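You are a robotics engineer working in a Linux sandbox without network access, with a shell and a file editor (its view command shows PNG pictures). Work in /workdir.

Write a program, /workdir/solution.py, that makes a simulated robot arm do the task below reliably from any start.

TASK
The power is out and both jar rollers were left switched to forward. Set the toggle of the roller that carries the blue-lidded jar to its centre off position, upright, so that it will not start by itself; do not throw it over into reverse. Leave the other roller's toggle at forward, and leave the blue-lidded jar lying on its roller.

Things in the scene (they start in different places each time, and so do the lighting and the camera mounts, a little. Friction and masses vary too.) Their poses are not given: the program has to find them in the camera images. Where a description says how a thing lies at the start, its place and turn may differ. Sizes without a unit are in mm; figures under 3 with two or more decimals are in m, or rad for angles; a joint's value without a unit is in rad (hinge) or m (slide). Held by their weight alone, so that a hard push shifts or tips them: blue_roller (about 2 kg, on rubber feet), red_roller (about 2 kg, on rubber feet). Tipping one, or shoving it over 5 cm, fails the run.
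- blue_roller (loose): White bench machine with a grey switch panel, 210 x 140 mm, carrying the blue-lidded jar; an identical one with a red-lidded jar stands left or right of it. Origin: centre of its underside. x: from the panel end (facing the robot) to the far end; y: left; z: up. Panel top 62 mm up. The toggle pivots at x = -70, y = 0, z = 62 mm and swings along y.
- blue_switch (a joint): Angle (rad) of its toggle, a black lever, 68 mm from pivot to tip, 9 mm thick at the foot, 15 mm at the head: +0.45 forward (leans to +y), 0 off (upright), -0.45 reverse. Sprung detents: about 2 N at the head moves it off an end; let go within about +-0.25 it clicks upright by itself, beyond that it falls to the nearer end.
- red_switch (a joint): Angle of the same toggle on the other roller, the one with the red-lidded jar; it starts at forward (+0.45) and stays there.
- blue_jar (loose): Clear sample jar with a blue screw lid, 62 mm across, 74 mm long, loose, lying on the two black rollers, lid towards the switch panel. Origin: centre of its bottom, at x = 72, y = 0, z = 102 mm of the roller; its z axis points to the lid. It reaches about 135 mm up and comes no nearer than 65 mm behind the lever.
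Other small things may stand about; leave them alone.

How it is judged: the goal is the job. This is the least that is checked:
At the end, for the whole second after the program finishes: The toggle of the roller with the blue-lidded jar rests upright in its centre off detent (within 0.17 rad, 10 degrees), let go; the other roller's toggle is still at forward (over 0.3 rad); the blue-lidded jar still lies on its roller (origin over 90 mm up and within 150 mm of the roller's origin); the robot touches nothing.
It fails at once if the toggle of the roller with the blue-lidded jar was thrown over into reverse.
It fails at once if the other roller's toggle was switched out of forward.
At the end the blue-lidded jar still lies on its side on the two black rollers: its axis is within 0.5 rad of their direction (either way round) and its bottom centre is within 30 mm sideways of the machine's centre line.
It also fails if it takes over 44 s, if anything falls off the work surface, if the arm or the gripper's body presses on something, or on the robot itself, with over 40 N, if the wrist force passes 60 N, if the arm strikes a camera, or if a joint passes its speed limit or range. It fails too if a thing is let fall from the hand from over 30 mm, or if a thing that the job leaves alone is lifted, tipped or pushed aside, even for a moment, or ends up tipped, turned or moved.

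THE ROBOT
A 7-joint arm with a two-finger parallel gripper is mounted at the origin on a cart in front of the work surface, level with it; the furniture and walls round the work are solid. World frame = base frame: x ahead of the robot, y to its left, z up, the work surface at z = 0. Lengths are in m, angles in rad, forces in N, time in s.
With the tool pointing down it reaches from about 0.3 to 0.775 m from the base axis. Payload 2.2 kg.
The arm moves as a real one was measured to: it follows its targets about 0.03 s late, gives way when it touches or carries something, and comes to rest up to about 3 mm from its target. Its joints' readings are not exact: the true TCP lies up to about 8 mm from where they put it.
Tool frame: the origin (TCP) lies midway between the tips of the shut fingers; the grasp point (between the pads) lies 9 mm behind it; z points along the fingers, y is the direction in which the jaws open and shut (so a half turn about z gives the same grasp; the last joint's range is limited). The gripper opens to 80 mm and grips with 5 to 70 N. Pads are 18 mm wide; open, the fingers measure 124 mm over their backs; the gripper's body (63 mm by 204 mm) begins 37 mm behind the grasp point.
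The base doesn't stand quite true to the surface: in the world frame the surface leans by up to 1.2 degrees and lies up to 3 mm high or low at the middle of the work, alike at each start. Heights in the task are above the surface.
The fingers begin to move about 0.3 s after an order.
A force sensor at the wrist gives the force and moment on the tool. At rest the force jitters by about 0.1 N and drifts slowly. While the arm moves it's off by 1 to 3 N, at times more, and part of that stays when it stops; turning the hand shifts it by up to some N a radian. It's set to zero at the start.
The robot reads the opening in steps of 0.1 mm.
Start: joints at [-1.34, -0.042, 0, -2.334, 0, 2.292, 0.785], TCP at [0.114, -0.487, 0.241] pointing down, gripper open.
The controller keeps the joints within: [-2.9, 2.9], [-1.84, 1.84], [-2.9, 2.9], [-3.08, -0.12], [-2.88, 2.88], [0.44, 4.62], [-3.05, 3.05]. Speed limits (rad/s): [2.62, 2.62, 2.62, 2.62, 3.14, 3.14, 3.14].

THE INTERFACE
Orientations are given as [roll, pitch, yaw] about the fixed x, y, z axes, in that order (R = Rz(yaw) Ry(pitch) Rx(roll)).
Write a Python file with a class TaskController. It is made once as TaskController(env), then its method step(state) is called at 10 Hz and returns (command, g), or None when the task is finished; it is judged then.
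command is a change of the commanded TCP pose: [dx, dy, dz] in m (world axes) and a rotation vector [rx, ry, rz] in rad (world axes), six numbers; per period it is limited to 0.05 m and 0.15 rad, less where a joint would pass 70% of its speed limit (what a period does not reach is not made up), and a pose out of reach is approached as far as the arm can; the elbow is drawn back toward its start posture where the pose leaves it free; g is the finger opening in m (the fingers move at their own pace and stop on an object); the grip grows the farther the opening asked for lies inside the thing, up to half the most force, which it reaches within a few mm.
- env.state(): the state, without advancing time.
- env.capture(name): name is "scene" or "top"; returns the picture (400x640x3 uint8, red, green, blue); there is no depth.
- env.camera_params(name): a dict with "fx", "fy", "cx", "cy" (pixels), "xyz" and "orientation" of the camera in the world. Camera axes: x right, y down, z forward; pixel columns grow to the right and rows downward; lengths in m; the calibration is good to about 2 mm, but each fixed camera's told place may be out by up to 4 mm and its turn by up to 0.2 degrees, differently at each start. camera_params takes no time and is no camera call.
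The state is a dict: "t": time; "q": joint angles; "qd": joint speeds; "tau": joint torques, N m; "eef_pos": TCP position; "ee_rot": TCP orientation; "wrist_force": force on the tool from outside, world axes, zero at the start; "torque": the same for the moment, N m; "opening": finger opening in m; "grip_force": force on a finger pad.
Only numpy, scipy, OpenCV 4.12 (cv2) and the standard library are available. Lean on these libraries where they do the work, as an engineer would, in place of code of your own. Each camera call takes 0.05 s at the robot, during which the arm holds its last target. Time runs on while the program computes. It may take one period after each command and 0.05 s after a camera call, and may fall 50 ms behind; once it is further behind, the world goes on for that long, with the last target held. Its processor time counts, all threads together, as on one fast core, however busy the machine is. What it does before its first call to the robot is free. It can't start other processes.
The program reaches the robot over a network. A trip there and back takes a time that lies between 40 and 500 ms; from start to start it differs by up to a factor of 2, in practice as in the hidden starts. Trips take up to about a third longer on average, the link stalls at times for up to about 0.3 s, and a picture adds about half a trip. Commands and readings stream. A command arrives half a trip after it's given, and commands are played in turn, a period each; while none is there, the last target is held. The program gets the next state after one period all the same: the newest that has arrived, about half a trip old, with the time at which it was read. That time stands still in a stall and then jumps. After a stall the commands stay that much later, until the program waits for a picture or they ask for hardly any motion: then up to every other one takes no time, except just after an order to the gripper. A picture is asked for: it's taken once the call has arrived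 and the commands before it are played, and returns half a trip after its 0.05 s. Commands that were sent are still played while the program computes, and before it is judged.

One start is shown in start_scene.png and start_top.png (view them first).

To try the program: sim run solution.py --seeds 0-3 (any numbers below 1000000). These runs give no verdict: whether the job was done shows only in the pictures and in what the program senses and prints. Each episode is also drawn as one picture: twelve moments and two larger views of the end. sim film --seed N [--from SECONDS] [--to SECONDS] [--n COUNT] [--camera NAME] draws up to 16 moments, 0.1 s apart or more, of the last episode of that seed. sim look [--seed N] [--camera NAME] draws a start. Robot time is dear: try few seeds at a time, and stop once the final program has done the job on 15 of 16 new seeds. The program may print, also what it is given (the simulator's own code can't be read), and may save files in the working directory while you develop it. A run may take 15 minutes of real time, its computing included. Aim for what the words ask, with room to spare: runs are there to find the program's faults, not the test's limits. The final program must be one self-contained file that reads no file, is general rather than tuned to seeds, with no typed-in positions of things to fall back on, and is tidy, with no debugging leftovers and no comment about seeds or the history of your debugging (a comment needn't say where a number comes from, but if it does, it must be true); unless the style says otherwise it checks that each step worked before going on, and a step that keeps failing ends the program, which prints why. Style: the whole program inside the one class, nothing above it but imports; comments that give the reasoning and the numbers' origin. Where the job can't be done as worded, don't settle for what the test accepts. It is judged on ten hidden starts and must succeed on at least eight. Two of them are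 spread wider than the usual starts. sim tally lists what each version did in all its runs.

View /workdir/start_scene.png

View /workdir/start_top.png

```bash
cd /workdir; ls -la; sim --help; sim run --help; sim look --help; sim film --help; python3 -V; nproc
```

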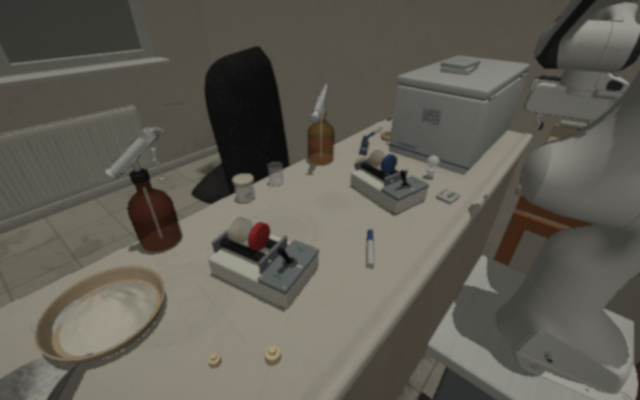

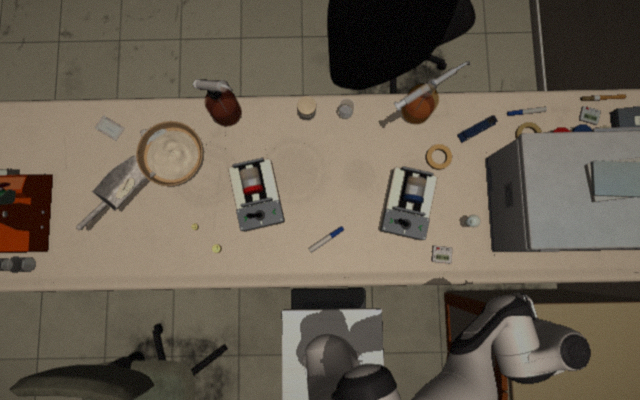

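```text
total 676
drwxr-xr-x  3 agent agent   4096 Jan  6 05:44 .
drwxr-xr-x 23 root  root    4096 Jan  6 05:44 ..
drwxr-xr-x  2 agent agent   4096 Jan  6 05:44 pics
-rw-r--r--  1 agent agent 257209 Jan  1  1970 start_scene.png
-rw-r--r--  1 agent agent 418527 Jan  1  1970 start_top.png
usage: sim [-h] {run,look,film,tally} ...

positional arguments:
  {run,look,film,tally}

options:
  -h, --help            show this help message and exit
usage: sim run [-h] [--seeds SEEDS] [--film] program

positional arguments:
  program

options:
  -h, --help     show this help message and exit
  --seeds SEEDS
  --film
usage: sim look [-h] [--seed SEED] [--camera CAMERA]

options:
  -h, --help       show this help message and exit
  --seed SEED
  --camera CAMERA
usage: sim film [-h] [--seed SEED] [--from START] [--to STOP] [--n N]
                [--camera CAMERA]

options:
  -h, --help       show this help message and exit
  --seed SEED
  --from START
  --to STOP
  --n N
  --camera CAMERA
Python 3.13.15
4
```

```bash
cd /workdir; for s in 1 2 3; do sim look --seed $s; done; sim look --seed 1 --camera top; ls pics; sim tally; python3 -c "import matplotlib; print('mpl')"; pip list 2>/dev/null
```

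```bash
cd /workdir; python3 -c "
import cv2,numpy as np
t=cv2.imread('start_top.png');s=cv2.imread('start_scene.png')
f=lambda a:cv2.resize(a,None,fx=6,fy=6,interpolation=cv2.INTER_CUBIC)
cv2.imwrite('z.png',np.vstack([np.hstack([f(t[150:250,200:320]),f(t[150:250,350:470])]),np.hstack([f(s[210:310,205:325]),f(s[130:230,330:450])])]))"
```

View /workdir/z.png

```text
picture: /workdir/pics/look_1.png
picture: /workdir/pics/look_2.png
picture: /workdir/pics/look_3.png
picture: /workdir/pics/look_4.png
look_1.png
look_2.png
look_3.png
look_4.png
no runs yet
Traceback (most recent call last):
  File "<string>", line 1, in <module>
    import matplotlib; print('mpl')
    ^^^^^^^^^^^^^^^^^
ModuleNotFoundError: No module named 'matplotlib'
```

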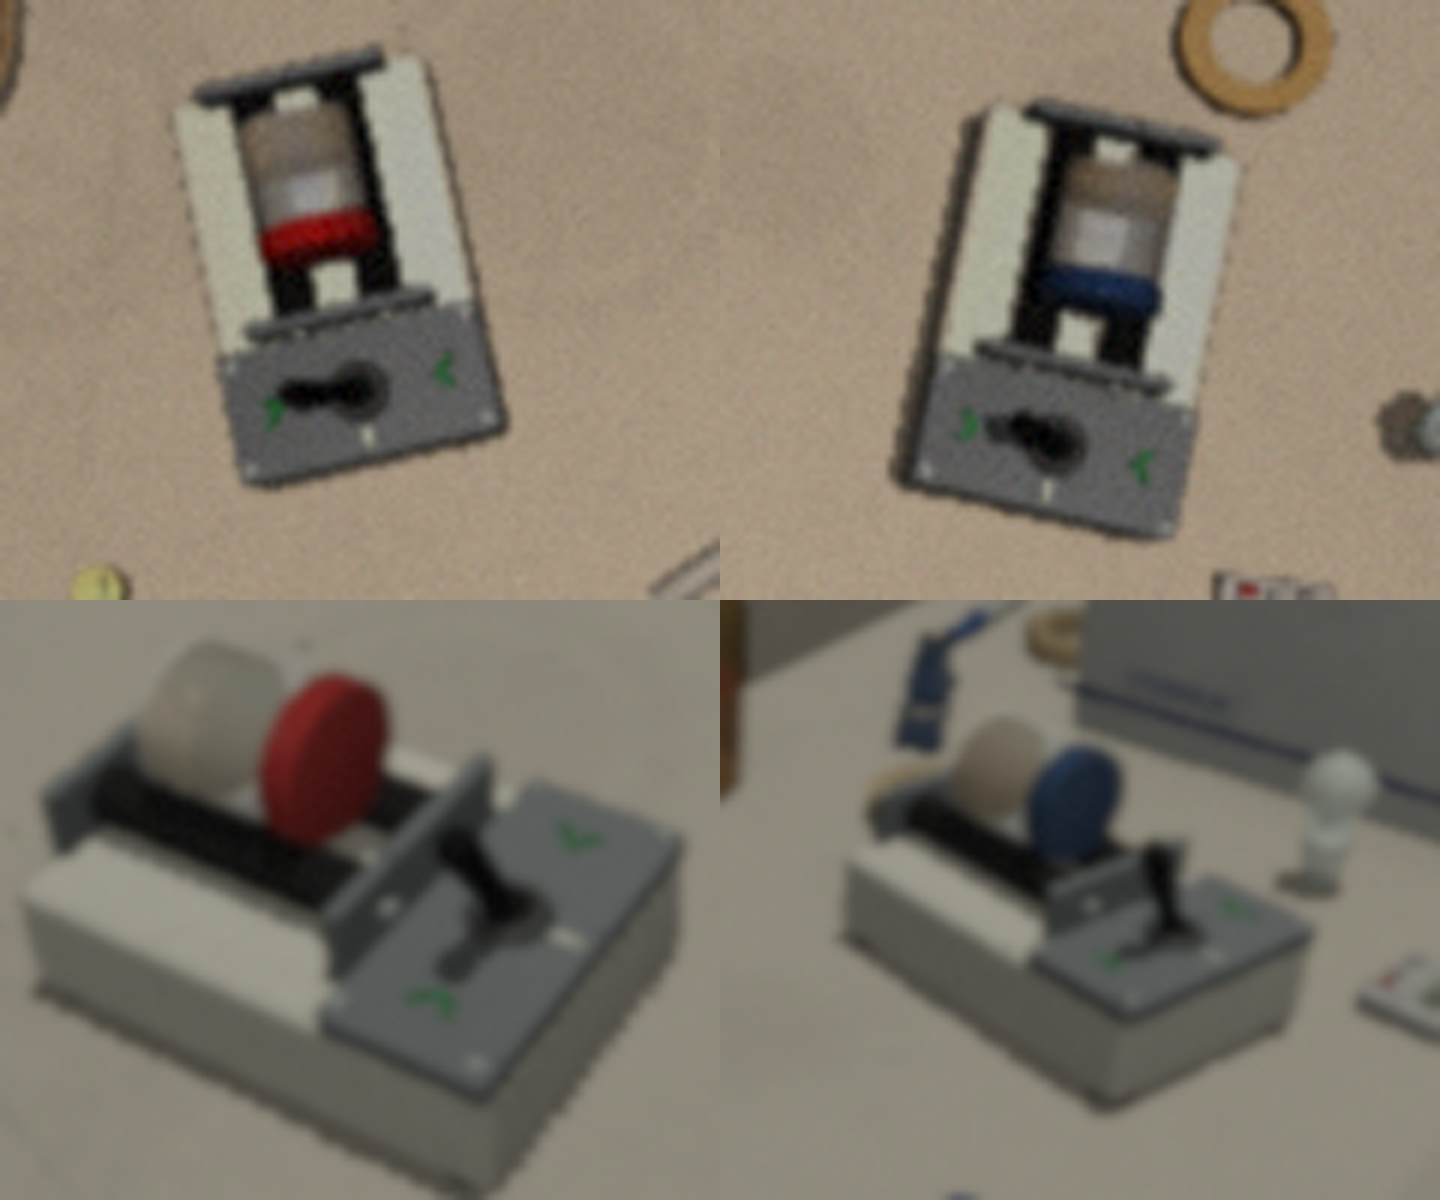

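View /workdir/pics/look_1.png

View /workdir/pics/look_2.png

View /workdir/pics/look_3.png

View /workdir/pics/look_4.png

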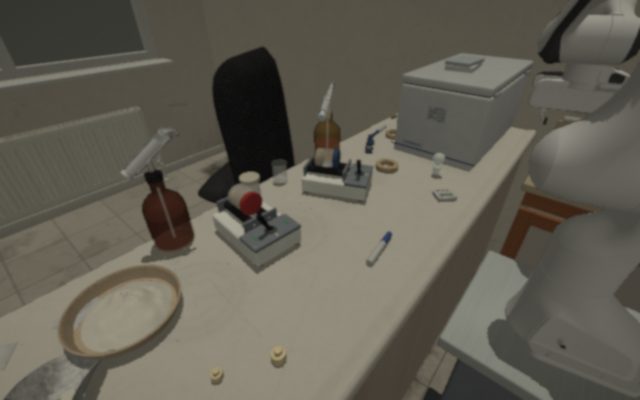

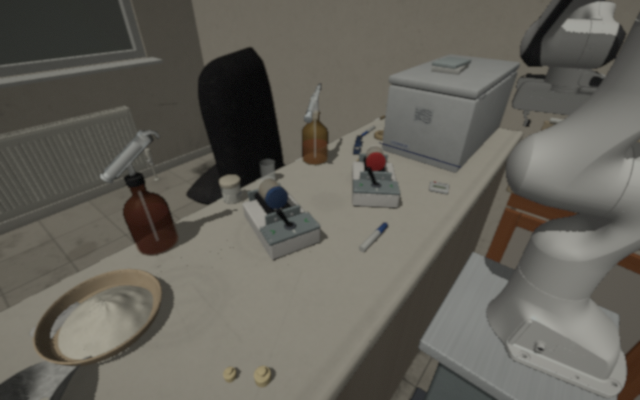

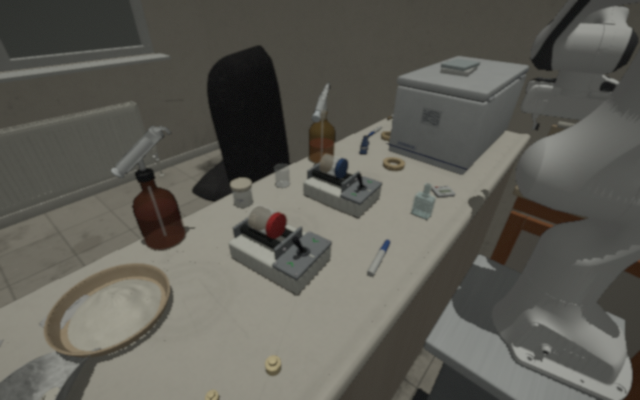

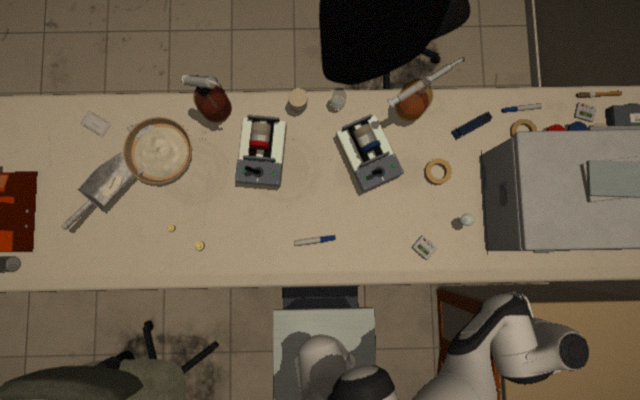

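```bash
cd /workdir; mkdir -p data; cat > grab.py <<'E'
import numpy as np, pickle, os, time
class TaskController:
    def __init__(s, env):
        s.env=env
    def step(s, st):
        e=s.env; d={'st':st}
        for c in ('top','scene'):
            d[c]=[e.capture(c) for _ in range(2)]; d[c+'_p']=e.camera_params(c)
            print(c,d[c+'_p'],e.state()['t'])
        print(st)
        pickle.dump(d,open('/workdir/data/g_%d.pkl'%time.time_ns(),'wb'))
        return None
E
sim run grab.py --seeds 0-9; ls data pics
```

```text
seed 0: ran (2.88 s)
  peaks (forces smoothed over 0.04 s; joint_speed as a share of its limit): {'wrist_N': 0.08, 'joint_speed': 0.0}
  printed:
    top {'fx': 463.78291527405446, 'fy': 463.78291527405446, 'cx': 316.47133436343097, 'cy': 191.7084536184009, 'xyz': array([0.31221709, 0.04557222, 1.48469296]), 'orientation': array([-2.98276947, -0.00503412, -1.56678926])} 0.6917
    scene {'fx': 314.38118800024387, 'fy': 314.38118800024387, 'cx': 321.179027717974, 'cy': 199.626889046259, 'xyz': array([0.07357483, 0.55878497, 0.5402529 ]), 'orientation': array([-2.14790717,  0.03007257, -2.49552775])} 1.475
    {'t': 0.0, 'q': array([-1.34010320e+00, -4.19462486e-02,  1.06353380e-04, -2.33599093e+00,
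            3.75927382e-05,  2.29215255e+00,  7.85419119e-01]), 'qd': array([-0.00233289, -0.001744  , -0.00181754, -0.00018903,  0.00110462,
            0.00376079,  0.00030462]), 'tau': array([ -0.31125355, -27.48540603,  -0.32985008,  21.49372318,
             0.46616326,   2.57032529,   0.10636426]), 'eef_pos': array([ 0.11420552, -0.48599268,  0.24052226]), 'ee_rot': array([-3.14156897e+00,  1.89213285e-03, -1.34004389e+00]), 'wrist_force': array([0., 0., 0.]), 'torque': array([-0.00363536, -0.00235149, -0.00546816]), 'grip_force': 0.0, 'opening': 0.08049999999999999}
seed 1: ran (2.52 s)
  peaks (forces smoothed over 0.04 s; joint_speed as a share of its limit): {'wrist_N': 0.08, 'joint_speed': 0.0}
  printed:
    top {'fx': 463.78291527405446, 'fy': 463.78291527405446, 'cx': 316.47133436343097, 'cy': 191.7084536184009, 'xyz': array([0.3145016 , 0.03411851, 1.48185723]), 'orientation': array([-3.00564942, -0.00746921, -1.59012379])} 0.5333
    scene {'fx': 314.38118800024387, 'fy': 314.38118800024387, 'cx': 321.179027717974, 'cy': 199.626889046259, 'xyz': array([0.08882432, 0.57659884, 0.54497201]), 'orientation': array([-2.15221931,  0.01150957, -2.44371111])} 1.125
    {'t': 0.0, 'q': array([-1.34010159e+00, -4.19447749e-02,  1.04110837e-04, -2.33599253e+00,
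            3.80469874e-05,  2.29215680e+00,  7.85415941e-01]), 'qd': array([-0.00200734, -0.00091721,  0.00242996,  0.00173694,  0.00138408,
            0.0020709 ,  0.00094245]), 'tau': array([ -0.30857759, -27.4654944 ,  -0.32027784,  21.51742575,
             0.48390029,   2.57797275,   0.1060525 ]), 'eef_pos': array([ 0.1142053 , -0.48599288,  0.24052121]), 'ee_rot': array([-3.14156853e+00,  1.89095375e-03, -1.34004164e+00]), 'wrist_force': array([0., 0., 0.]), 'torque': array([ 0.00539604, -0.01234588,  0.00365266]), 'grip_force': 0.0, 'opening': 0.08049999999999999}
seed 2: ran (2.62 s)
  peaks (forces smoothed over 0.04 s; joint_speed as a share of its limit): {'wrist_N': 0.08, 'joint_speed': 0.0}
  printed:
    top {'fx': 463.78291527405446, 'fy': 463.78291527405446, 'cx': 316.47133436343097, 'cy': 191.7084536184009, 'xyz': array([0.29869846, 0.02762589, 1.50832068]), 'orientation': array([-2.98734302,  0.00391379, -1.59960693])} 0.5583
    scene {'fx': 314.38118800024387, 'fy': 314.38118800024387, 'cx': 321.179027717974, 'cy': 199.626889046259, 'xyz': array([0.06942286, 0.55690355, 0.55078385]), 'orientation': array([-2.15666837,  0.00543148, -2.45917968])} 1.225
    {'t': 0.0, 'q': array([-1.34009943e+00, -4.19447199e-02,  1.05145058e-04, -2.33599108e+00,
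            3.62974875e-05,  2.29215809e+00,  7.85417012e-01]), 'qd': array([ 1.28121337e-03, -2.89409555e-05,  1.36041792e-03, -1.81206713e-03,
            1.10924943e-03,  9.34942367e-04,  2.54261796e-04]), 'tau': array([ -0.31161276, -27.48377102,  -0.35003735,  21.49350599,
             0.47161827,   2.57167666,   0.08482668]), 'eef_pos': array([ 0.11420687, -0.48599341,  0.24052192]), 'ee_rot': array([-3.14156989e+00,  1.88826803e-03, -1.34003836e+00]), 'wrist_force': array([0., 0., 0.]), 'torque': array([ 0.00135897,  0.00708985, -0.0038614 ]), 'grip_force': 0.0, 'opening': 0.08049999999999999}
seed 3: ran (2.73 s)
  peaks (forces smoothed over 0.04 s; joint_speed as a share of its limit): {'wrist_N': 0.08, 'joint_speed': 0.0}
  printed:
    top {'fx': 463.78291527405446, 'fy': 463.78291527405446, 'cx': 316.47133436343097, 'cy': 191.7084536184009, 'xyz': array([0.31423683, 0.02706228, 1.50384908]), 'orientation': array([-2.99896172e+00,  2.29884486e-03, -1.58324319e+00])} 0.6
    scene {'fx': 314.38118800024387, 'fy': 314.38118800024387, 'cx': 321.179027717974, 'cy': 199.626889046259, 'xyz': array([0.07827469, 0.56813981, 0.55497873]), 'orientation': array([-2.15412754, -0.01185286, -2.44021785])} 1.325
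    {'t': 0.0, 'q': array([-1.34010099e+00, -4.19450092e-02,  1.03538966e-04, -2.33599126e+00,
            4.02112274e-05,  2.29215596e+00,  7.85417519e-01]), 'qd': array([ 1.19116962e-04,  4.10445285e-04, -4.13106836e-04, -1.29371505e-03,
            3.06524318e-05, -9.73582842e-04, -3.60644788e-05]), 'tau': array([ -0.29139726, -27.47526807,  -0.3396417 ,  21.47532164,
             0.4711006 ,   2.58323387,   0.11020814]), 'eef_pos': array([ 0.11420562, -0.48599317,  0.2405218 ]), 'ee_rot': array([-3.14156689e+00,  1.89029892e-03, -1.34004462e+00]), 'wrist_force': array([0., 0., 0.]), 'torque': array([-0.0035913 , -0.00499255, -0.00763448]), 'grip_force': 0.0, 'opening': 0.08049999999999999}
seed 4: ran (3.0 s)
  peaks (forces smoothed over 0.04 s; joint_speed as a share of its limit): {'wrist_N': 0.08, 'joint_speed': 0.0}
  printed:
    top {'fx': 463.78291527405446, 'fy': 463.78291527405446, 'cx': 316.47133436343097, 'cy': 191.7084536184009, 'xyz': array([0.31631202, 0.03260846, 1.47935514]), 'orientation': array([-2.98091563, -0.00631402, -1.60223645])} 0.6833
    scene {'fx': 314.38118800024387, 'fy': 314.38118800024387, 'cx': 321.179027717974, 'cy': 199.626889046259, 'xyz': array([0.08485802, 0.57958347, 0.56478245]), 'orientation': array([-2.16569636e+00,  1.64946868e-03, -2.46388219e+00])} 1.5833
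    {'t': 0.0, 'q': array([-1.34010122e+00, -4.19447072e-02,  1.04690977e-04, -2.33598997e+00,
            3.83824221e-05,  2.29215585e+00,  7.85414030e-01]), 'qd': array([-7.50281442e-04, -1.81061036e-03, -9.95833004e-04,  3.36030096e-04,
            8.84505258e-04, -6.49479817e-05, -4.18367898e-05]), 'tau': array([ -0.30446712, -27.4998856 ,  -0.34691806,  21.49715755,
             0.46204255,   2.59788992,   0.08000309]), 'eef_pos': array([ 0.11420599, -0.48599357,  0.24052219]), 'ee_rot': array([-3.14156830e+00,  1.88942101e-03, -1.34003900e+00]), 'wrist_force': array([0., 0., 0.]), 'torque': array([ 0.01418041, -0.01018496,  0.01522814]), 'grip_force': 0.0, 'opening': 0.08049999999999999}
seed 5: ran (2.49 s)
  peaks (forces smoothed over 0.04 s; joint_speed as a share of its limit): {'wrist_N': 0.08, 'joint_speed': 0.0}
  printed:
    top {'fx': 463.78291527405446, 'fy': 463.78291527405446, 'cx': 316.47133436343097, 'cy': 191.7084536184009, 'xyz': array([0.28974817, 0.03323855, 1.50845422]), 'orientation': array([-2.97612007, -0.00350285, -1.58919824])} 0.5167
    scene {'fx': 314.38118800024387, 'fy': 314.38118800024387, 'cx': 321.179027717974, 'cy': 199.626889046259, 'xyz': array([0.07949776, 0.58518645, 0.54234884]), 'orientation': array([-2.11284072,  0.01870654, -2.44580183])} 1.1
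    {'t': 0.0, 'q': array([-1.34010087e+00, -4.19464123e-02,  1.04272854e-04, -2.33599372e+00,
            3.86878933e-05,  2.29215383e+00,  7.85413543e-01]), 'qd': array([-0.00119856, -0.00279543,  0.00070324, -0.00022373,  0.00101198,
           -0.00242686, -0.00133261]), 'tau': array([ -0.29616203, -27.5047218 ,  -0.32866873,  21.46615643,
             0.45844945,   2.56673164,   0.1144899 ]), 'eef_pos': array([ 0.11420557, -0.4859918 ,  0.24052126]), 'ee_rot': array([-3.14156805e+00,  1.89347806e-03, -1.34003878e+00]), 'wrist_force': array([0., 0., 0.]), 'torque': array([-0.00119841,  0.00320776,  0.00514207]), 'grip_force': 0.0, 'opening': 0.08049999999999999}
seed 6: ran (2.84 s)
  peaks (forces smoothed over 0.04 s; joint_speed as a share of its limit): {'wrist_N': 0.08, 'joint_speed': 0.0}
  printed:
    top {'fx': 463.78291527405446, 'fy': 463.78291527405446, 'cx': 316.47133436343097, 'cy': 191.7084536184009, 'xyz': array([0.29841809, 0.01401436, 1.50808144]), 'orientation': array([-2.99028709e+00, -1.03442262e-03, -1.54785368e+00])} 0.6167
    scene {'fx': 314.38118800024387, 'fy': 314.38118800024387, 'cx': 321.179027717974, 'cy': 199.626889046259, 'xyz': array([0.09051886, 0.58504636, 0.5660191 ]), 'orientation': array([-2.14781861,  0.02651655, -2.48112024])} 1.425
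    {'t': 0.0, 'q': array([-1.34010335e+00, -4.19466764e-02,  1.04214773e-04, -2.33599195e+00,
            3.57630889e-05,  2.29215782e+00,  7.85416325e-01]), 'qd': array([ 4.01686162e-05, -1.98489442e-03, -6.84200585e-04,  5.00703709e-04,
            4.83776346e-04, -2.00964948e-04,  1.68996890e-04]), 'tau': array([ -0.28758109, -27.46652621,  -0.32900032,  21.49729514,
             0.44965101,   2.5818831 ,   0.09215059]), 'eef_pos': array([ 0.11420441, -0.48599374,  0.24052249]), 'ee_rot': array([-3.14157025e+00,  1.88746162e-03, -1.34004217e+00]), 'wrist_force': array([0., 0., 0.]), 'torque': array([0.00623858, 0.00227029, 0.0028935 ]), 'grip_force': 0.0, 'opening': 0.08049999999999999}
seed 7: ran (2.48 s)
  peaks (forces smoothed over 0.04 s; joint_speed as a share of its limit): {'wrist_N': 0.08, 'joint_speed': 0.0}
  printed:
    top {'fx': 463.78291527405446, 'fy': 463.78291527405446, 'cx': 316.47133436343097, 'cy': 191.7084536184009, 'xyz': array([0.31637044, 0.04409032, 1.47805458]), 'orientation': array([-2.99982113, -0.02590857, -1.5876351 ])} 0.5083
    scene {'fx': 314.38118800024387, 'fy': 314.38118800024387, 'cx': 321.179027717974, 'cy': 199.626889046259, 'xyz': array([0.06020239, 0.56379675, 0.53828822]), 'orientation': array([-2.10527915,  0.01886088, -2.44600382])} 1.0917
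    {'t': 0.0, 'q': array([-1.34010276e+00, -4.19446524e-02,  1.03872150e-04, -2.33599433e+00,
            3.83953850e-05,  2.29215435e+00,  7.85416240e-01]), 'qd': array([-5.81718897e-06, -6.26555109e-04,  1.85321994e-03, -1.46493252e-03,
            8.51042809e-04,  1.25198912e-03, -8.75533433e-04]), 'tau': array([ -0.27039685, -27.49757786,  -0.36211644,  21.51572126,
             0.46057854,   2.54891825,   0.10782773]), 'eef_pos': array([ 0.11420436, -0.48599177,  0.24052016]), 'ee_rot': array([-3.14156826e+00,  1.89533482e-03, -1.34004358e+00]), 'wrist_force': array([0., 0., 0.]), 'torque': array([-0.00761528,  0.00509984,  0.01381578]), 'grip_force': 0.0, 'opening': 0.08049999999999999}
seed 8: ran (3.03 s)
  peaks (forces smoothed over 0.04 s; joint_speed as a share of its limit): {'wrist_N': 0.08, 'joint_speed': 0.0}
  printed:
    top {'fx': 463.78291527405446, 'fy': 463.78291527405446, 'cx': 316.47133436343097, 'cy': 191.7084536184009, 'xyz': array([0.28878674, 0.0406173 , 1.49831376]), 'orientation': array([-2.97245761, -0.01144213, -1.5989832 ])} 0.75
    scene {'fx': 314.38118800024387, 'fy': 314.38118800024387, 'cx': 321.179027717974, 'cy': 199.626889046259, 'xyz': array([0.0572933 , 0.57711075, 0.56149823]), 'orientation': array([-2.1263039 , -0.00514107, -2.41777902])} 1.5917
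    {'t': 0.0, 'q': array([-1.34010149e+00, -4.19457584e-02,  1.01348577e-04, -2.33599018e+00,
            3.94972940e-05,  2.29215832e+00,  7.85417792e-01]), 'qd': array([-1.76962850e-05, -7.95319864e-04,  6.73017498e-05,  3.49464005e-04,
            6.57346263e-04, -1.23732591e-03, -1.94801749e-03]), 'tau': array([ -0.27094417, -27.50211732,  -0.34339118,  21.47309309,
             0.47547149,   2.57350739,   0.08910005]), 'eef_pos': array([ 0.11420449, -0.4859945 ,  0.24052284]), 'ee_rot': array([-3.14156733e+00,  1.88609900e-03, -1.34004711e+00]), 'wrist_force': array([0., 0., 0.]), 'torque': array([-0.00155988,  0.00838995, -0.00892291]), 'grip_force': 0.0, 'opening': 0.08049999999999999}
seed 9: ran (2.45 s)
  peaks (forces smoothed over 0.04 s; joint_speed as a share of its limit): {'wrist_N': 0.08, 'joint_speed': 0.0}
  printed:
    top {'fx': 463.78291527405446, 'fy': 463.78291527405446, 'cx': 316.47133436343097, 'cy': 191.7084536184009, 'xyz': array([0.28613233, 0.02732086, 1.50440065]), 'orientation': array([-2.97326622,  0.00819219, -1.55974174])} 0.5
    scene {'fx': 314.38118800024387, 'fy': 314.38118800024387, 'cx': 321.179027717974, 'cy': 199.626889046259, 'xyz': array([0.07131814, 0.5898791 , 0.54165924]), 'orientation': array([-2.10818194,  0.01369373, -2.50902816])} 1.0667
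    {'t': 0.0, 'q': array([-1.34009956e+00, -4.19470428e-02,  1.06773673e-04, -2.33598821e+00,
            3.58433679e-05,  2.29215702e+00,  7.85416929e-01]), 'qd': array([-7.72598492e-04, -9.64062884e-04,  4.00289264e-04, -1.24421384e-03,
            3.52830771e-05,  6.38945835e-04,  3.02242105e-04]), 'tau': array([ -0.32064578, -27.50147602,  -0.31343282,  21.49836041,
             0.45706255,   2.55856145,   0.07786557]), 'eef_pos': array([ 0.11420781, -0.48599438,  0.24052422]), 'ee_rot': array([-3.14157030e+00,  1.88414586e-03, -1.34003648e+00]), 'wrist_force': array([0., 0., 0.]), 'torque': array([ 0.00296597,  0.00876789, -0.00051021]), 'grip_force': 0.0, 'opening': 0.08049999999999999}
10 run
data:
g_1799214336968905793.pkl
g_1799214338058387436.pkl
g_1799214338224505999.pkl
g_1799214339649225259.pkl
g_1799214350241698293.pkl
g_1799214350557029310.pkl
g_1799214351172697223.pkl
g_1799214352331841696.pkl
g_1799214359688961458.pkl
g_1799214360314525300.pkl

pics:
look_1.png
look_2.png
look_3.png
look_4.png
```

```bash
cd /workdir; cat > rect.py <<'E'
import cv2,numpy as np,pickle,glob
from scipy.spatial.transform import Rotation as R
def proj(p,P):
    c=(P-p['xyz'])@R.from_euler('xyz',p['orientation']).as_matrix()
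    return np.stack([p['fx']*c[...,0]/c[...,2]+p['cx'],p['fy']*c[...,1]/c[...,2]+p['cy']],-1).astype(np.float32)
D=[pickle.load(open(f,'rb')) for f in sorted(glob.glob('data/g_*'))]
if __name__=='__main__':
  out=[]
  for d in D:
    X,Y=np.meshgrid(np.arange(.85,.25,-.002),np.arange(.5,-.5,-.002),indexing='ij')
    uv=proj(d['top_p'],np.stack([X,Y,0*X+.062],-1))
    out.append(cv2.remap(np.mean(d['top'],0).astype(np.uint8),uv,None,cv2.INTER_CUBIC)[...,::-1])
  out+= [out[0]*0]*2
  cv2.imwrite('z.png',np.vstack([np.hstack(out[i:i+3]) for i in range(0,12,3)]))
E
python3 rect.py
```

View /workdir/z.png

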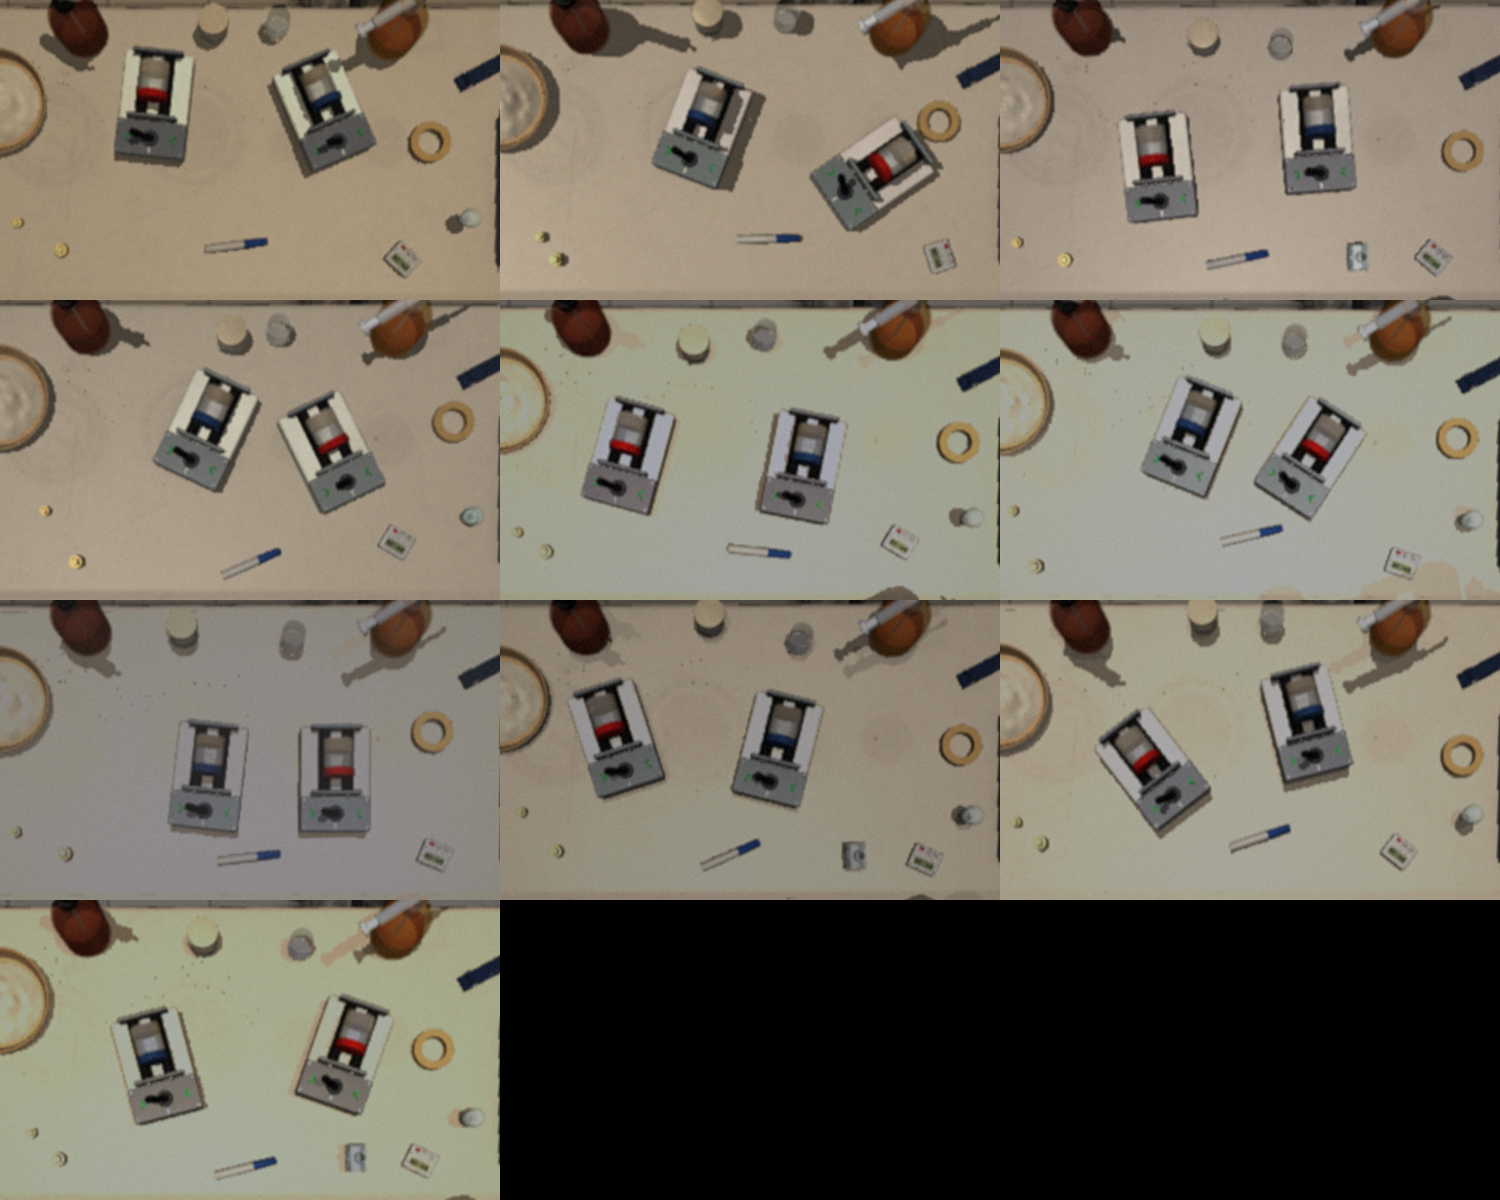

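```bash
cd /workdir; cat > coarse.py <<'E'
from rect import *
import time
def coarse(img,p):
    s=.004
    X,Y=np.meshgrid(np.arange(.92,.2,-s),np.arange(.6,-.6,-s),indexing='ij')
    v=cv2.remap(img.astype(np.float32),proj(p,np.stack([X,Y,0*X+.07],-1)),None,cv2.INTER_LINEAR).mean(2)
    u,w=np.meshgrid(np.arange(32,-33,-1)*s,np.arange(32,-33,-1)*s,indexing='ij')
    best=np.full(v.shape,-1.);by=0*best
    for yaw in np.radians(np.arange(-90,91,5)):
        x=u*np.cos(yaw)+w*np.sin(yaw);y=abs(-u*np.sin(yaw)+w*np.cos(yaw))
        m=(abs(x)<.105)&(y<.07)
        T=np.where(x<-.03,.5,1.)
        T[(x>-.035)&(y<.038)]=.15
        T[(x>.015)&(x<.075)&(y<.028)]=.65
        T[(x>-.03)&(x<0)&(y<.01)]=.9
        T[np.hypot(x+.07,y)<.014]=.15
        r=cv2.matchTemplate(v,T.astype(np.float32),cv2.TM_CCOEFF_NORMED,mask=m.astype(np.float32))
        r=np.pad(np.nan_to_num(r,posinf=0,neginf=0),32)
        by[r>best]=yaw;best=np.maximum(best,r)
    out=[]
    for k in range(3):
        i=np.unravel_index(best.argmax(),best.shape);out.append((X[i],Y[i],by[i],best[i]))
        best[np.hypot(X-X[i],Y-Y[i])<.13]=-1
    return out
if __name__=='__main__':
  C=[];tiles=[]
  for d in D:
    t=time.process_time();c=coarse(np.mean(d['top'],0),d['top_p']);print(np.round(c,3).tolist(),time.process_time()-t);C.append(c[:2])
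    for x,y,a,_ in c[:2]:
        uv=proj(d['scene_p'],np.array([x,y,.06]));k=np.linalg.norm(d['scene_p']['xyz']-[x,y,.06])*4.3
        M=np.array([[k,0,175-k*uv[0]],[0,k,150-k*uv[1]]])
        tiles.append(cv2.warpAffine(np.mean(d['scene'],0)*1.4,M,(350,300),flags=cv2.INTER_CUBIC)[...,::-1])
  pickle.dump(C,open('C.pkl','wb'))
  cv2.imwrite('z.png',np.vstack([np.hstack(tiles[i:i+5]) for i in range(0,20,5)]).clip(0,255).astype(np.uint8))
E
python3 coarse.py
```

View /workdir/z.png

```text
[[0.644, 0.192, -0.087, 0.767], [0.632, -0.144, 0.349, 0.748], [0.564, -0.32, 1.484, 0.482]] 0.316772268
[[0.504, -0.248, -0.96, 0.743], [0.6, 0.092, -0.349, 0.679], [0.612, -0.384, -0.611, 0.443]] 0.30546805499999996
[[0.572, -0.136, 0.087, 0.766], [0.52, 0.188, 0.087, 0.759], [0.424, 0.324, -1.396, 0.413]] 0.30484485299999986
[[0.592, 0.088, -0.436, 0.781], [0.548, -0.164, 0.436, 0.777], [0.588, -0.468, 1.396, 0.403]] 0.3056018640000002
[[0.52, -0.108, -0.175, 0.774], [0.54, 0.248, -0.262, 0.767], [0.588, -0.412, -0.175, 0.409]] 0.30787140499999976
[[0.536, -0.12, -0.611, 0.735], [0.58, 0.12, -0.349, 0.721], [0.592, -0.412, -0.262, 0.427]] 0.305719184
[[0.492, -0.172, 0.0, 0.768], [0.5, 0.084, -0.087, 0.754], [0.36, -0.308, 1.047, 0.4]] 0.30445414599999987
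[[0.556, -0.056, -0.262, 0.78], [0.576, 0.272, 0.349, 0.771], [0.592, -0.416, -0.087, 0.377]] 0.3093196759999999
[[0.516, 0.2, 0.611, 0.777], [0.608, -0.112, 0.262, 0.766], [0.668, 0.44, 0.611, 0.385]] 0.30966330499999994
[[0.544, -0.192, -0.349, 0.776], [0.52, 0.188, 0.262, 0.768], [0.344, -0.204, 0.175, 0.414]] 0.3097223370000002
```

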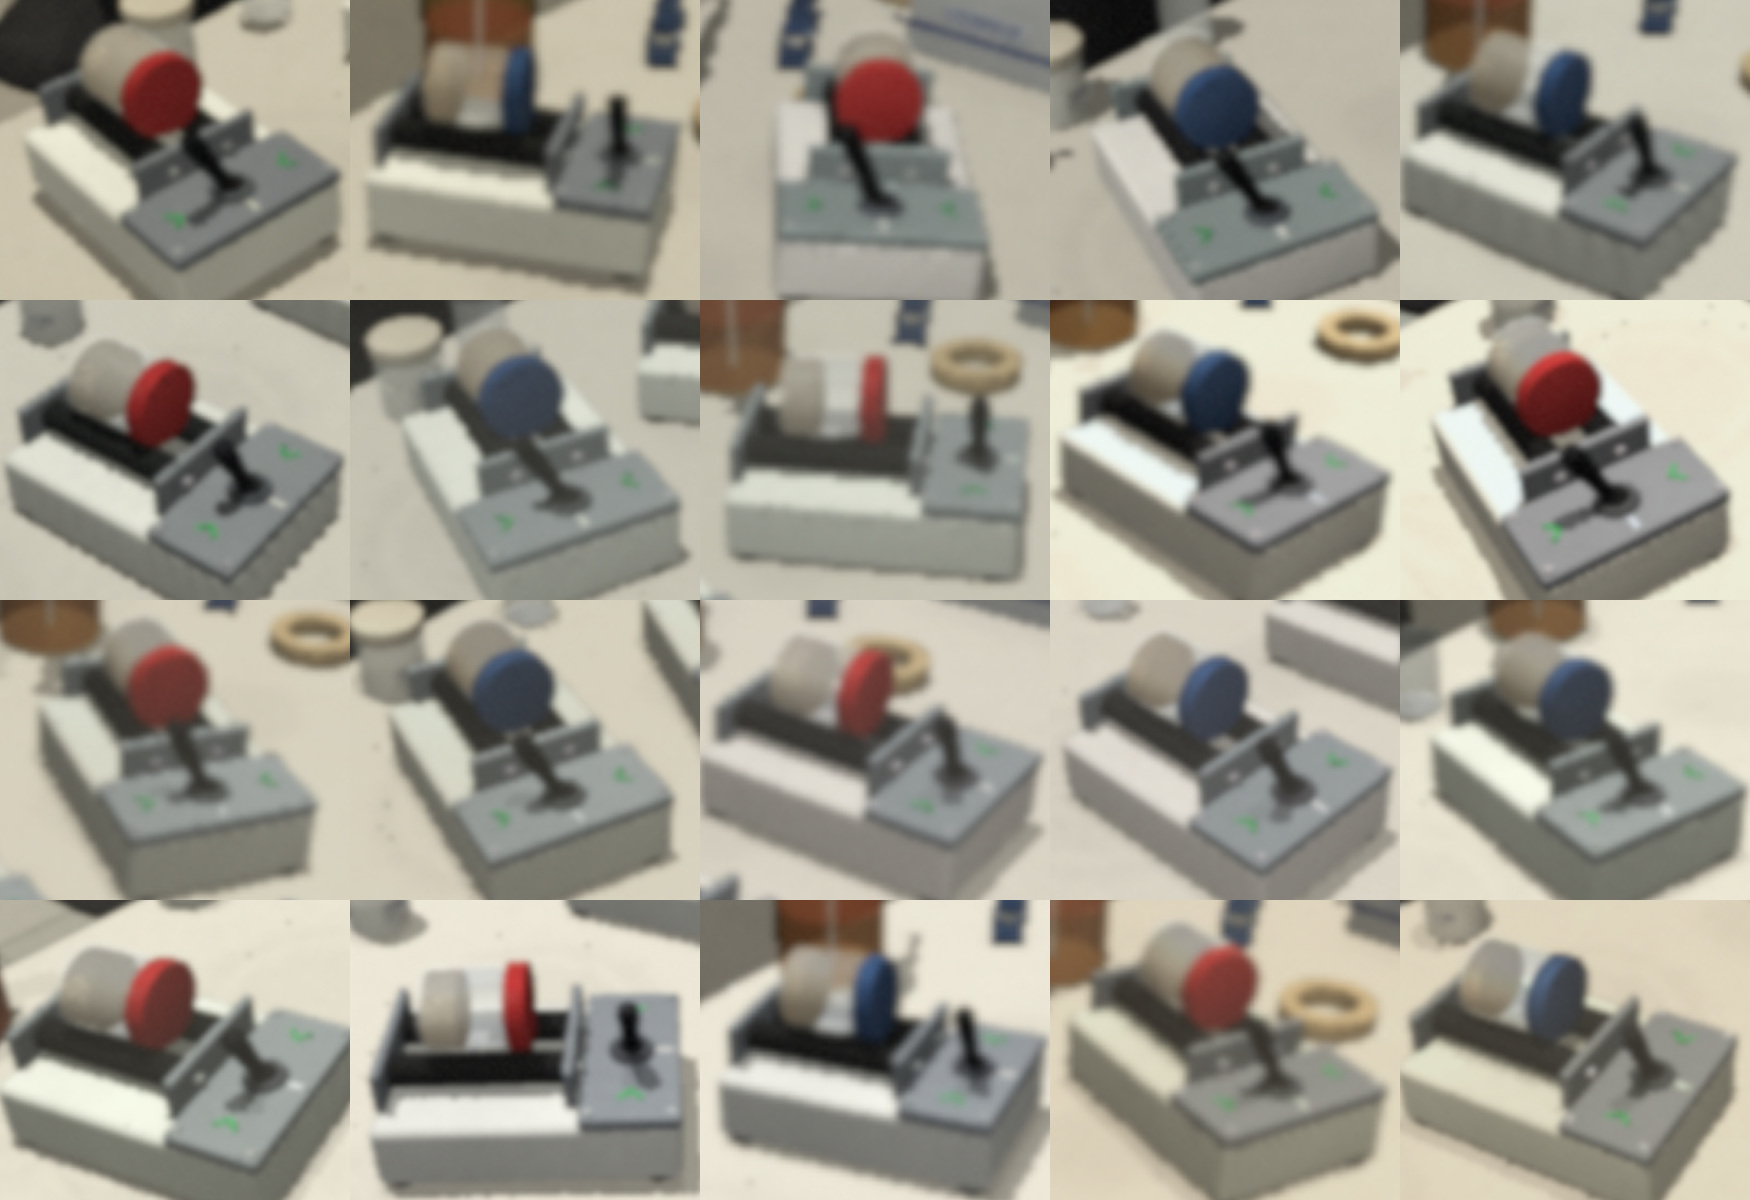

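```bash
cd /workdir; cat > model.py <<'E'
from rect import *
import itertools,time
from scipy.optimize import least_squares
G=dict(deck=.060,foot=.004,px=-.033,n0=-.030,n1=-.024,f0=.098,f1=.104,pw=.048,ph=.090,ry=.022,rz=.074,rr=.013,l0=-.002,l1=.012,lr=.033,jz=.102,boss=.015,bh=.065,fill=.04,hw=.07,hl=.105,head=.05,tip=.068)
def box(x,y,z): return np.array(list(itertools.product(x,y,z)))
a=np.linspace(0,2*np.pi,20,endpoint=False);c,s=np.cos(a),np.sin(a)
def cx(xs,y,z,r): return np.vstack([np.c_[x+0*c,y+r*c,z+r*s] for x in xs])
def cz(rs): return np.vstack([np.c_[r*c,r*s,z+0*c] for z,r in rs])
def parts(g,ang):
    L,W=g['hl'],g['hw'];piv=np.array([-.07,0,.062]);Rl=R.from_rotvec([-ang,0,0]).as_matrix()
    P=[(1,box((-L,L),(-W,W),(g['foot'],g['deck']))),(2,box((-L,),(-W,W),(g['foot'],g['deck']))),(3,box((-L,L),(-W,W),(g['deck'],))),
     (4,box((-L,g['px']),(-W,W),(g['deck'],.062))),(5,box((-L,g['px']),(-W,W),(.062,))),
     (4,box((g['f0'],g['f1']),(-g['pw'],g['pw']),(g['deck'],g['ph']))),(5,box((g['f0'],g['f1']),(-g['pw'],g['pw']),(g['ph'],))),
     (6,cx((g['n1'],g['f0']),g['ry'],g['rz'],g['rr'])),(6,cx((g['n1'],g['f0']),-g['ry'],g['rz'],g['rr'])),
     (7,cx((g['fill'],.072),0,g['jz'],.031)),(8,cx((g['l1'],g['fill']),0,g['jz'],.031)),(9,cx((g['l0'],g['l1']),0,g['jz'],g['lr'])),(10,cx((g['l0'],),0,g['jz'],g['lr'])),
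     (4,box((g['n0'],g['n1']),(-g['pw'],g['pw']),(g['deck'],g['ph']))),(5,box((g['n0'],g['n1']),(-g['pw'],g['pw']),(g['ph'],))),
     (11,cz([(0,g['boss']),(g['bh']-.062,g['boss'])])+piv),
     (6,cz([(0,.0045),(g['head'],.0075),(g['tip']-.005,.0075),(g['tip'],.004)])@Rl.T+piv)]
    return P
class View:
    def __init__(s,img,p,pose):
        s.p=p;uv=proj(p,s.place(box((-.115,.115),(-.08,.08),(0,.14)),pose))
        s.x,s.y,s.w,s.h=cv2.boundingRect(uv);s.img=img[s.y:s.y+s.h,s.x:s.x+s.w].astype(np.float32)
        s.m=cv2.dilate((s.cover(parts(G,.45),pose)[...,0]<.5).astype(np.uint8),np.ones((5,5)))>0
    def place(s,P,pose): return P@R.from_rotvec([0,0,pose[3]]).as_matrix().T+pose[:3]
    def cover(s,P,pose,sig=.8):
        k=4;lab=np.zeros((s.h*k,s.w*k),np.uint8)
        uv=(proj(s.p,s.place(np.vstack([p for l,p in P]),pose))-[s.x,s.y]+.5)*k-.5;i=0
        for l,p in P:
            cv2.fillConvexPoly(lab,cv2.convexHull(np.round(uv[i:i+len(p)]*16).astype(np.int32)),l,shift=4);i+=len(p)
        return cv2.GaussianBlur(np.dstack([cv2.resize(cv2.compare(lab,l,cv2.CMP_EQ),(s.w,s.h),interpolation=cv2.INTER_AREA) for l in range(12)]).astype(np.float32)/255,(0,0),sig)
    def res(s,P,pose,show=False):
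        C=s.cover(P,pose);A=C[s.m];b=s.img[s.m];col=np.linalg.solve(A.T@A+1e-3*np.eye(12),A.T@b)
        if show:return C@col
        return ((A@col-b)/b.mean()).ravel()
def lsq(f,x,h,n=6,sc=.08):
    x=np.array(x,float)
    for it in range(n):
        r=f(x);J=np.stack([(f(x+d)-f(x-d))/2 for d in np.diag(h)],1);w=1/(1+(r/sc)**2)**.5
        x+=np.linalg.solve(J.T@(J*w[:,None])+1e-2*np.eye(len(x)),-J.T@(r*w))*h
    return x
if __name__=='__main__':
  C=pickle.load(open('C.pkl','rb'));V=[];X=[]
  for d,cs in zip(D,C):
    for x,y,a_,_ in cs:
        p=np.array([x,y,0,a_]);V.append([View(np.mean(d[n],0),d[n+'_p'],p) for n in('top','scene')]);X.append([p.copy(),p.copy()])
  for outer in range(4):
    P=parts(G,.45)
    for v,x in zip(V,X):
        for i in (0,1): x[i][[0,1,3]]=lsq(lambda q:v[i].res(P,np.r_[q[:2],0,q[2]]),x[i][[0,1,3]],[.001,.001,.01],4)
    if outer==3:break
    ks=[k for k in G if k not in('jz',)]
    def f(q):
        P=parts({**G,**dict(zip(ks,q))},.45);return np.concatenate([v[i].res(P,x[i]) for v,x in zip(V,X) for i in (0,1)])
    G.update(zip(ks,lsq(f,[G[k] for k in ks],[.001]*len(ks),2)));print({k:round(float(v),4) for k,v in G.items()})
  for x in X:print(np.round(x[0],3),np.round((x[1]-x[0])*1000,1))
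  T=[cv2.resize(np.hstack([v[i].img,v[i].res(P,x[i],True)]),(800,360),interpolation=cv2.INTER_CUBIC) for v,x in list(zip(V,X))[:4] for i in(0,1)]
  cv2.imwrite('z.png',(np.vstack([np.hstack(T[i:i+2]) for i in range(0,8,2)])*1.4).clip(0,255).astype(np.uint8)[...,::-1])
E
time python3 model.py
```

View /workdir/z.png

```text
{'deck': 0.0571, 'foot': 0.0035, 'px': -0.033, 'n0': -0.0311, 'n1': -0.0248, 'f0': 0.0977, 'f1': 0.1038, 'pw': 0.0482, 'ph': 0.0884, 'ry': 0.0226, 'rz': 0.0712, 'rr': 0.0122, 'l0': -0.0004, 'l1': 0.0133, 'lr': 0.0321, 'jz': 0.102, 'boss': 0.0149, 'bh': 0.0676, 'fill': 0.039, 'hw': 0.0692, 'hl': 0.1031, 'head': 0.0561, 'tip': 0.068}
{'deck': 0.0564, 'foot': 0.0033, 'px': -0.0333, 'n0': -0.0314, 'n1': -0.0249, 'f0': 0.0977, 'f1': 0.1036, 'pw': 0.0481, 'ph': 0.0878, 'ry': 0.0228, 'rz': 0.0702, 'rr': 0.012, 'l0': 0.0001, 'l1': 0.0138, 'lr': 0.0317, 'jz': 0.102, 'boss': 0.0149, 'bh': 0.0682, 'fill': 0.0381, 'hw': 0.0689, 'hl': 0.1027, 'head': 0.0598, 'tip': 0.0682}
{'deck': 0.0558, 'foot': 0.0031, 'px': -0.0334, 'n0': -0.0313, 'n1': -0.0248, 'f0': 0.0979, 'f1': 0.1037, 'pw': 0.0481, 'ph': 0.0875, 'ry': 0.0228, 'rz': 0.0696, 'rr': 0.012, 'l0': 0.0003, 'l1': 0.014, 'lr': 0.0315, 'jz': 0.102, 'boss': 0.0149, 'bh': 0.0681, 'fill': 0.0376, 'hw': 0.0688, 'hl': 0.1026, 'head': 0.0614, 'tip': 0.0682}
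[ 0.642  0.194  0.    -0.106] [ 1.3 -1.3  0.  -2.3]
[ 0.631 -0.148  0.     0.403] [0.2 4.  0.  7.8]
[ 0.505 -0.246  0.    -0.966] [-10.1  13.4   0.   -3.9]
[ 0.596  0.095  0.    -0.365] [-10.8   7.9   0.   -9.8]
[ 0.573 -0.135  0.     0.076] [1.4 6.  0.  0.7]
[0.517 0.187 0.    0.116] [-0.7  7.5  0.   0.9]
[ 0.592  0.088  0.    -0.432] [-8.3  1.7  0.  -8.1]
[ 0.548 -0.164  0.     0.453] [-9.6  5.1  0.  11.6]
[ 0.518 -0.106  0.    -0.197] [4.9 3.5 0.  9.4]
[ 0.541  0.246  0.    -0.268] [ 2.8  3.6  0.  -0.6]
[ 0.537 -0.121  0.    -0.58 ] [5.5 0.7 0.  3.7]
[ 0.58   0.118  0.    -0.38 ] [3.3 2.1 0.  3.3]
[ 0.492 -0.17   0.    -0.005] [ 1.   4.3  0.  -6.8]
[ 0.497  0.085  0.    -0.111] [ 1.1  4.4  0.  -2.3]
[ 0.554 -0.055  0.    -0.248] [-7.9  6.4  0.  -7.9]
[0.575 0.271 0.    0.315] [-8.2  4.   0.  -2.7]
[0.514 0.197 0.    0.658] [-11.5   4.5   0.    3.6]
[ 0.605 -0.113  0.     0.247] [-9.9  4.9  0.  -4.7]
[ 0.543 -0.191  0.    -0.338] [5.  1.2 0.  2.9]
[0.52  0.188 0.    0.261] [1.9 4.6 0.  1. ]

real	1m13.334s
user	1m14.375s
sys	0m1.535s
```

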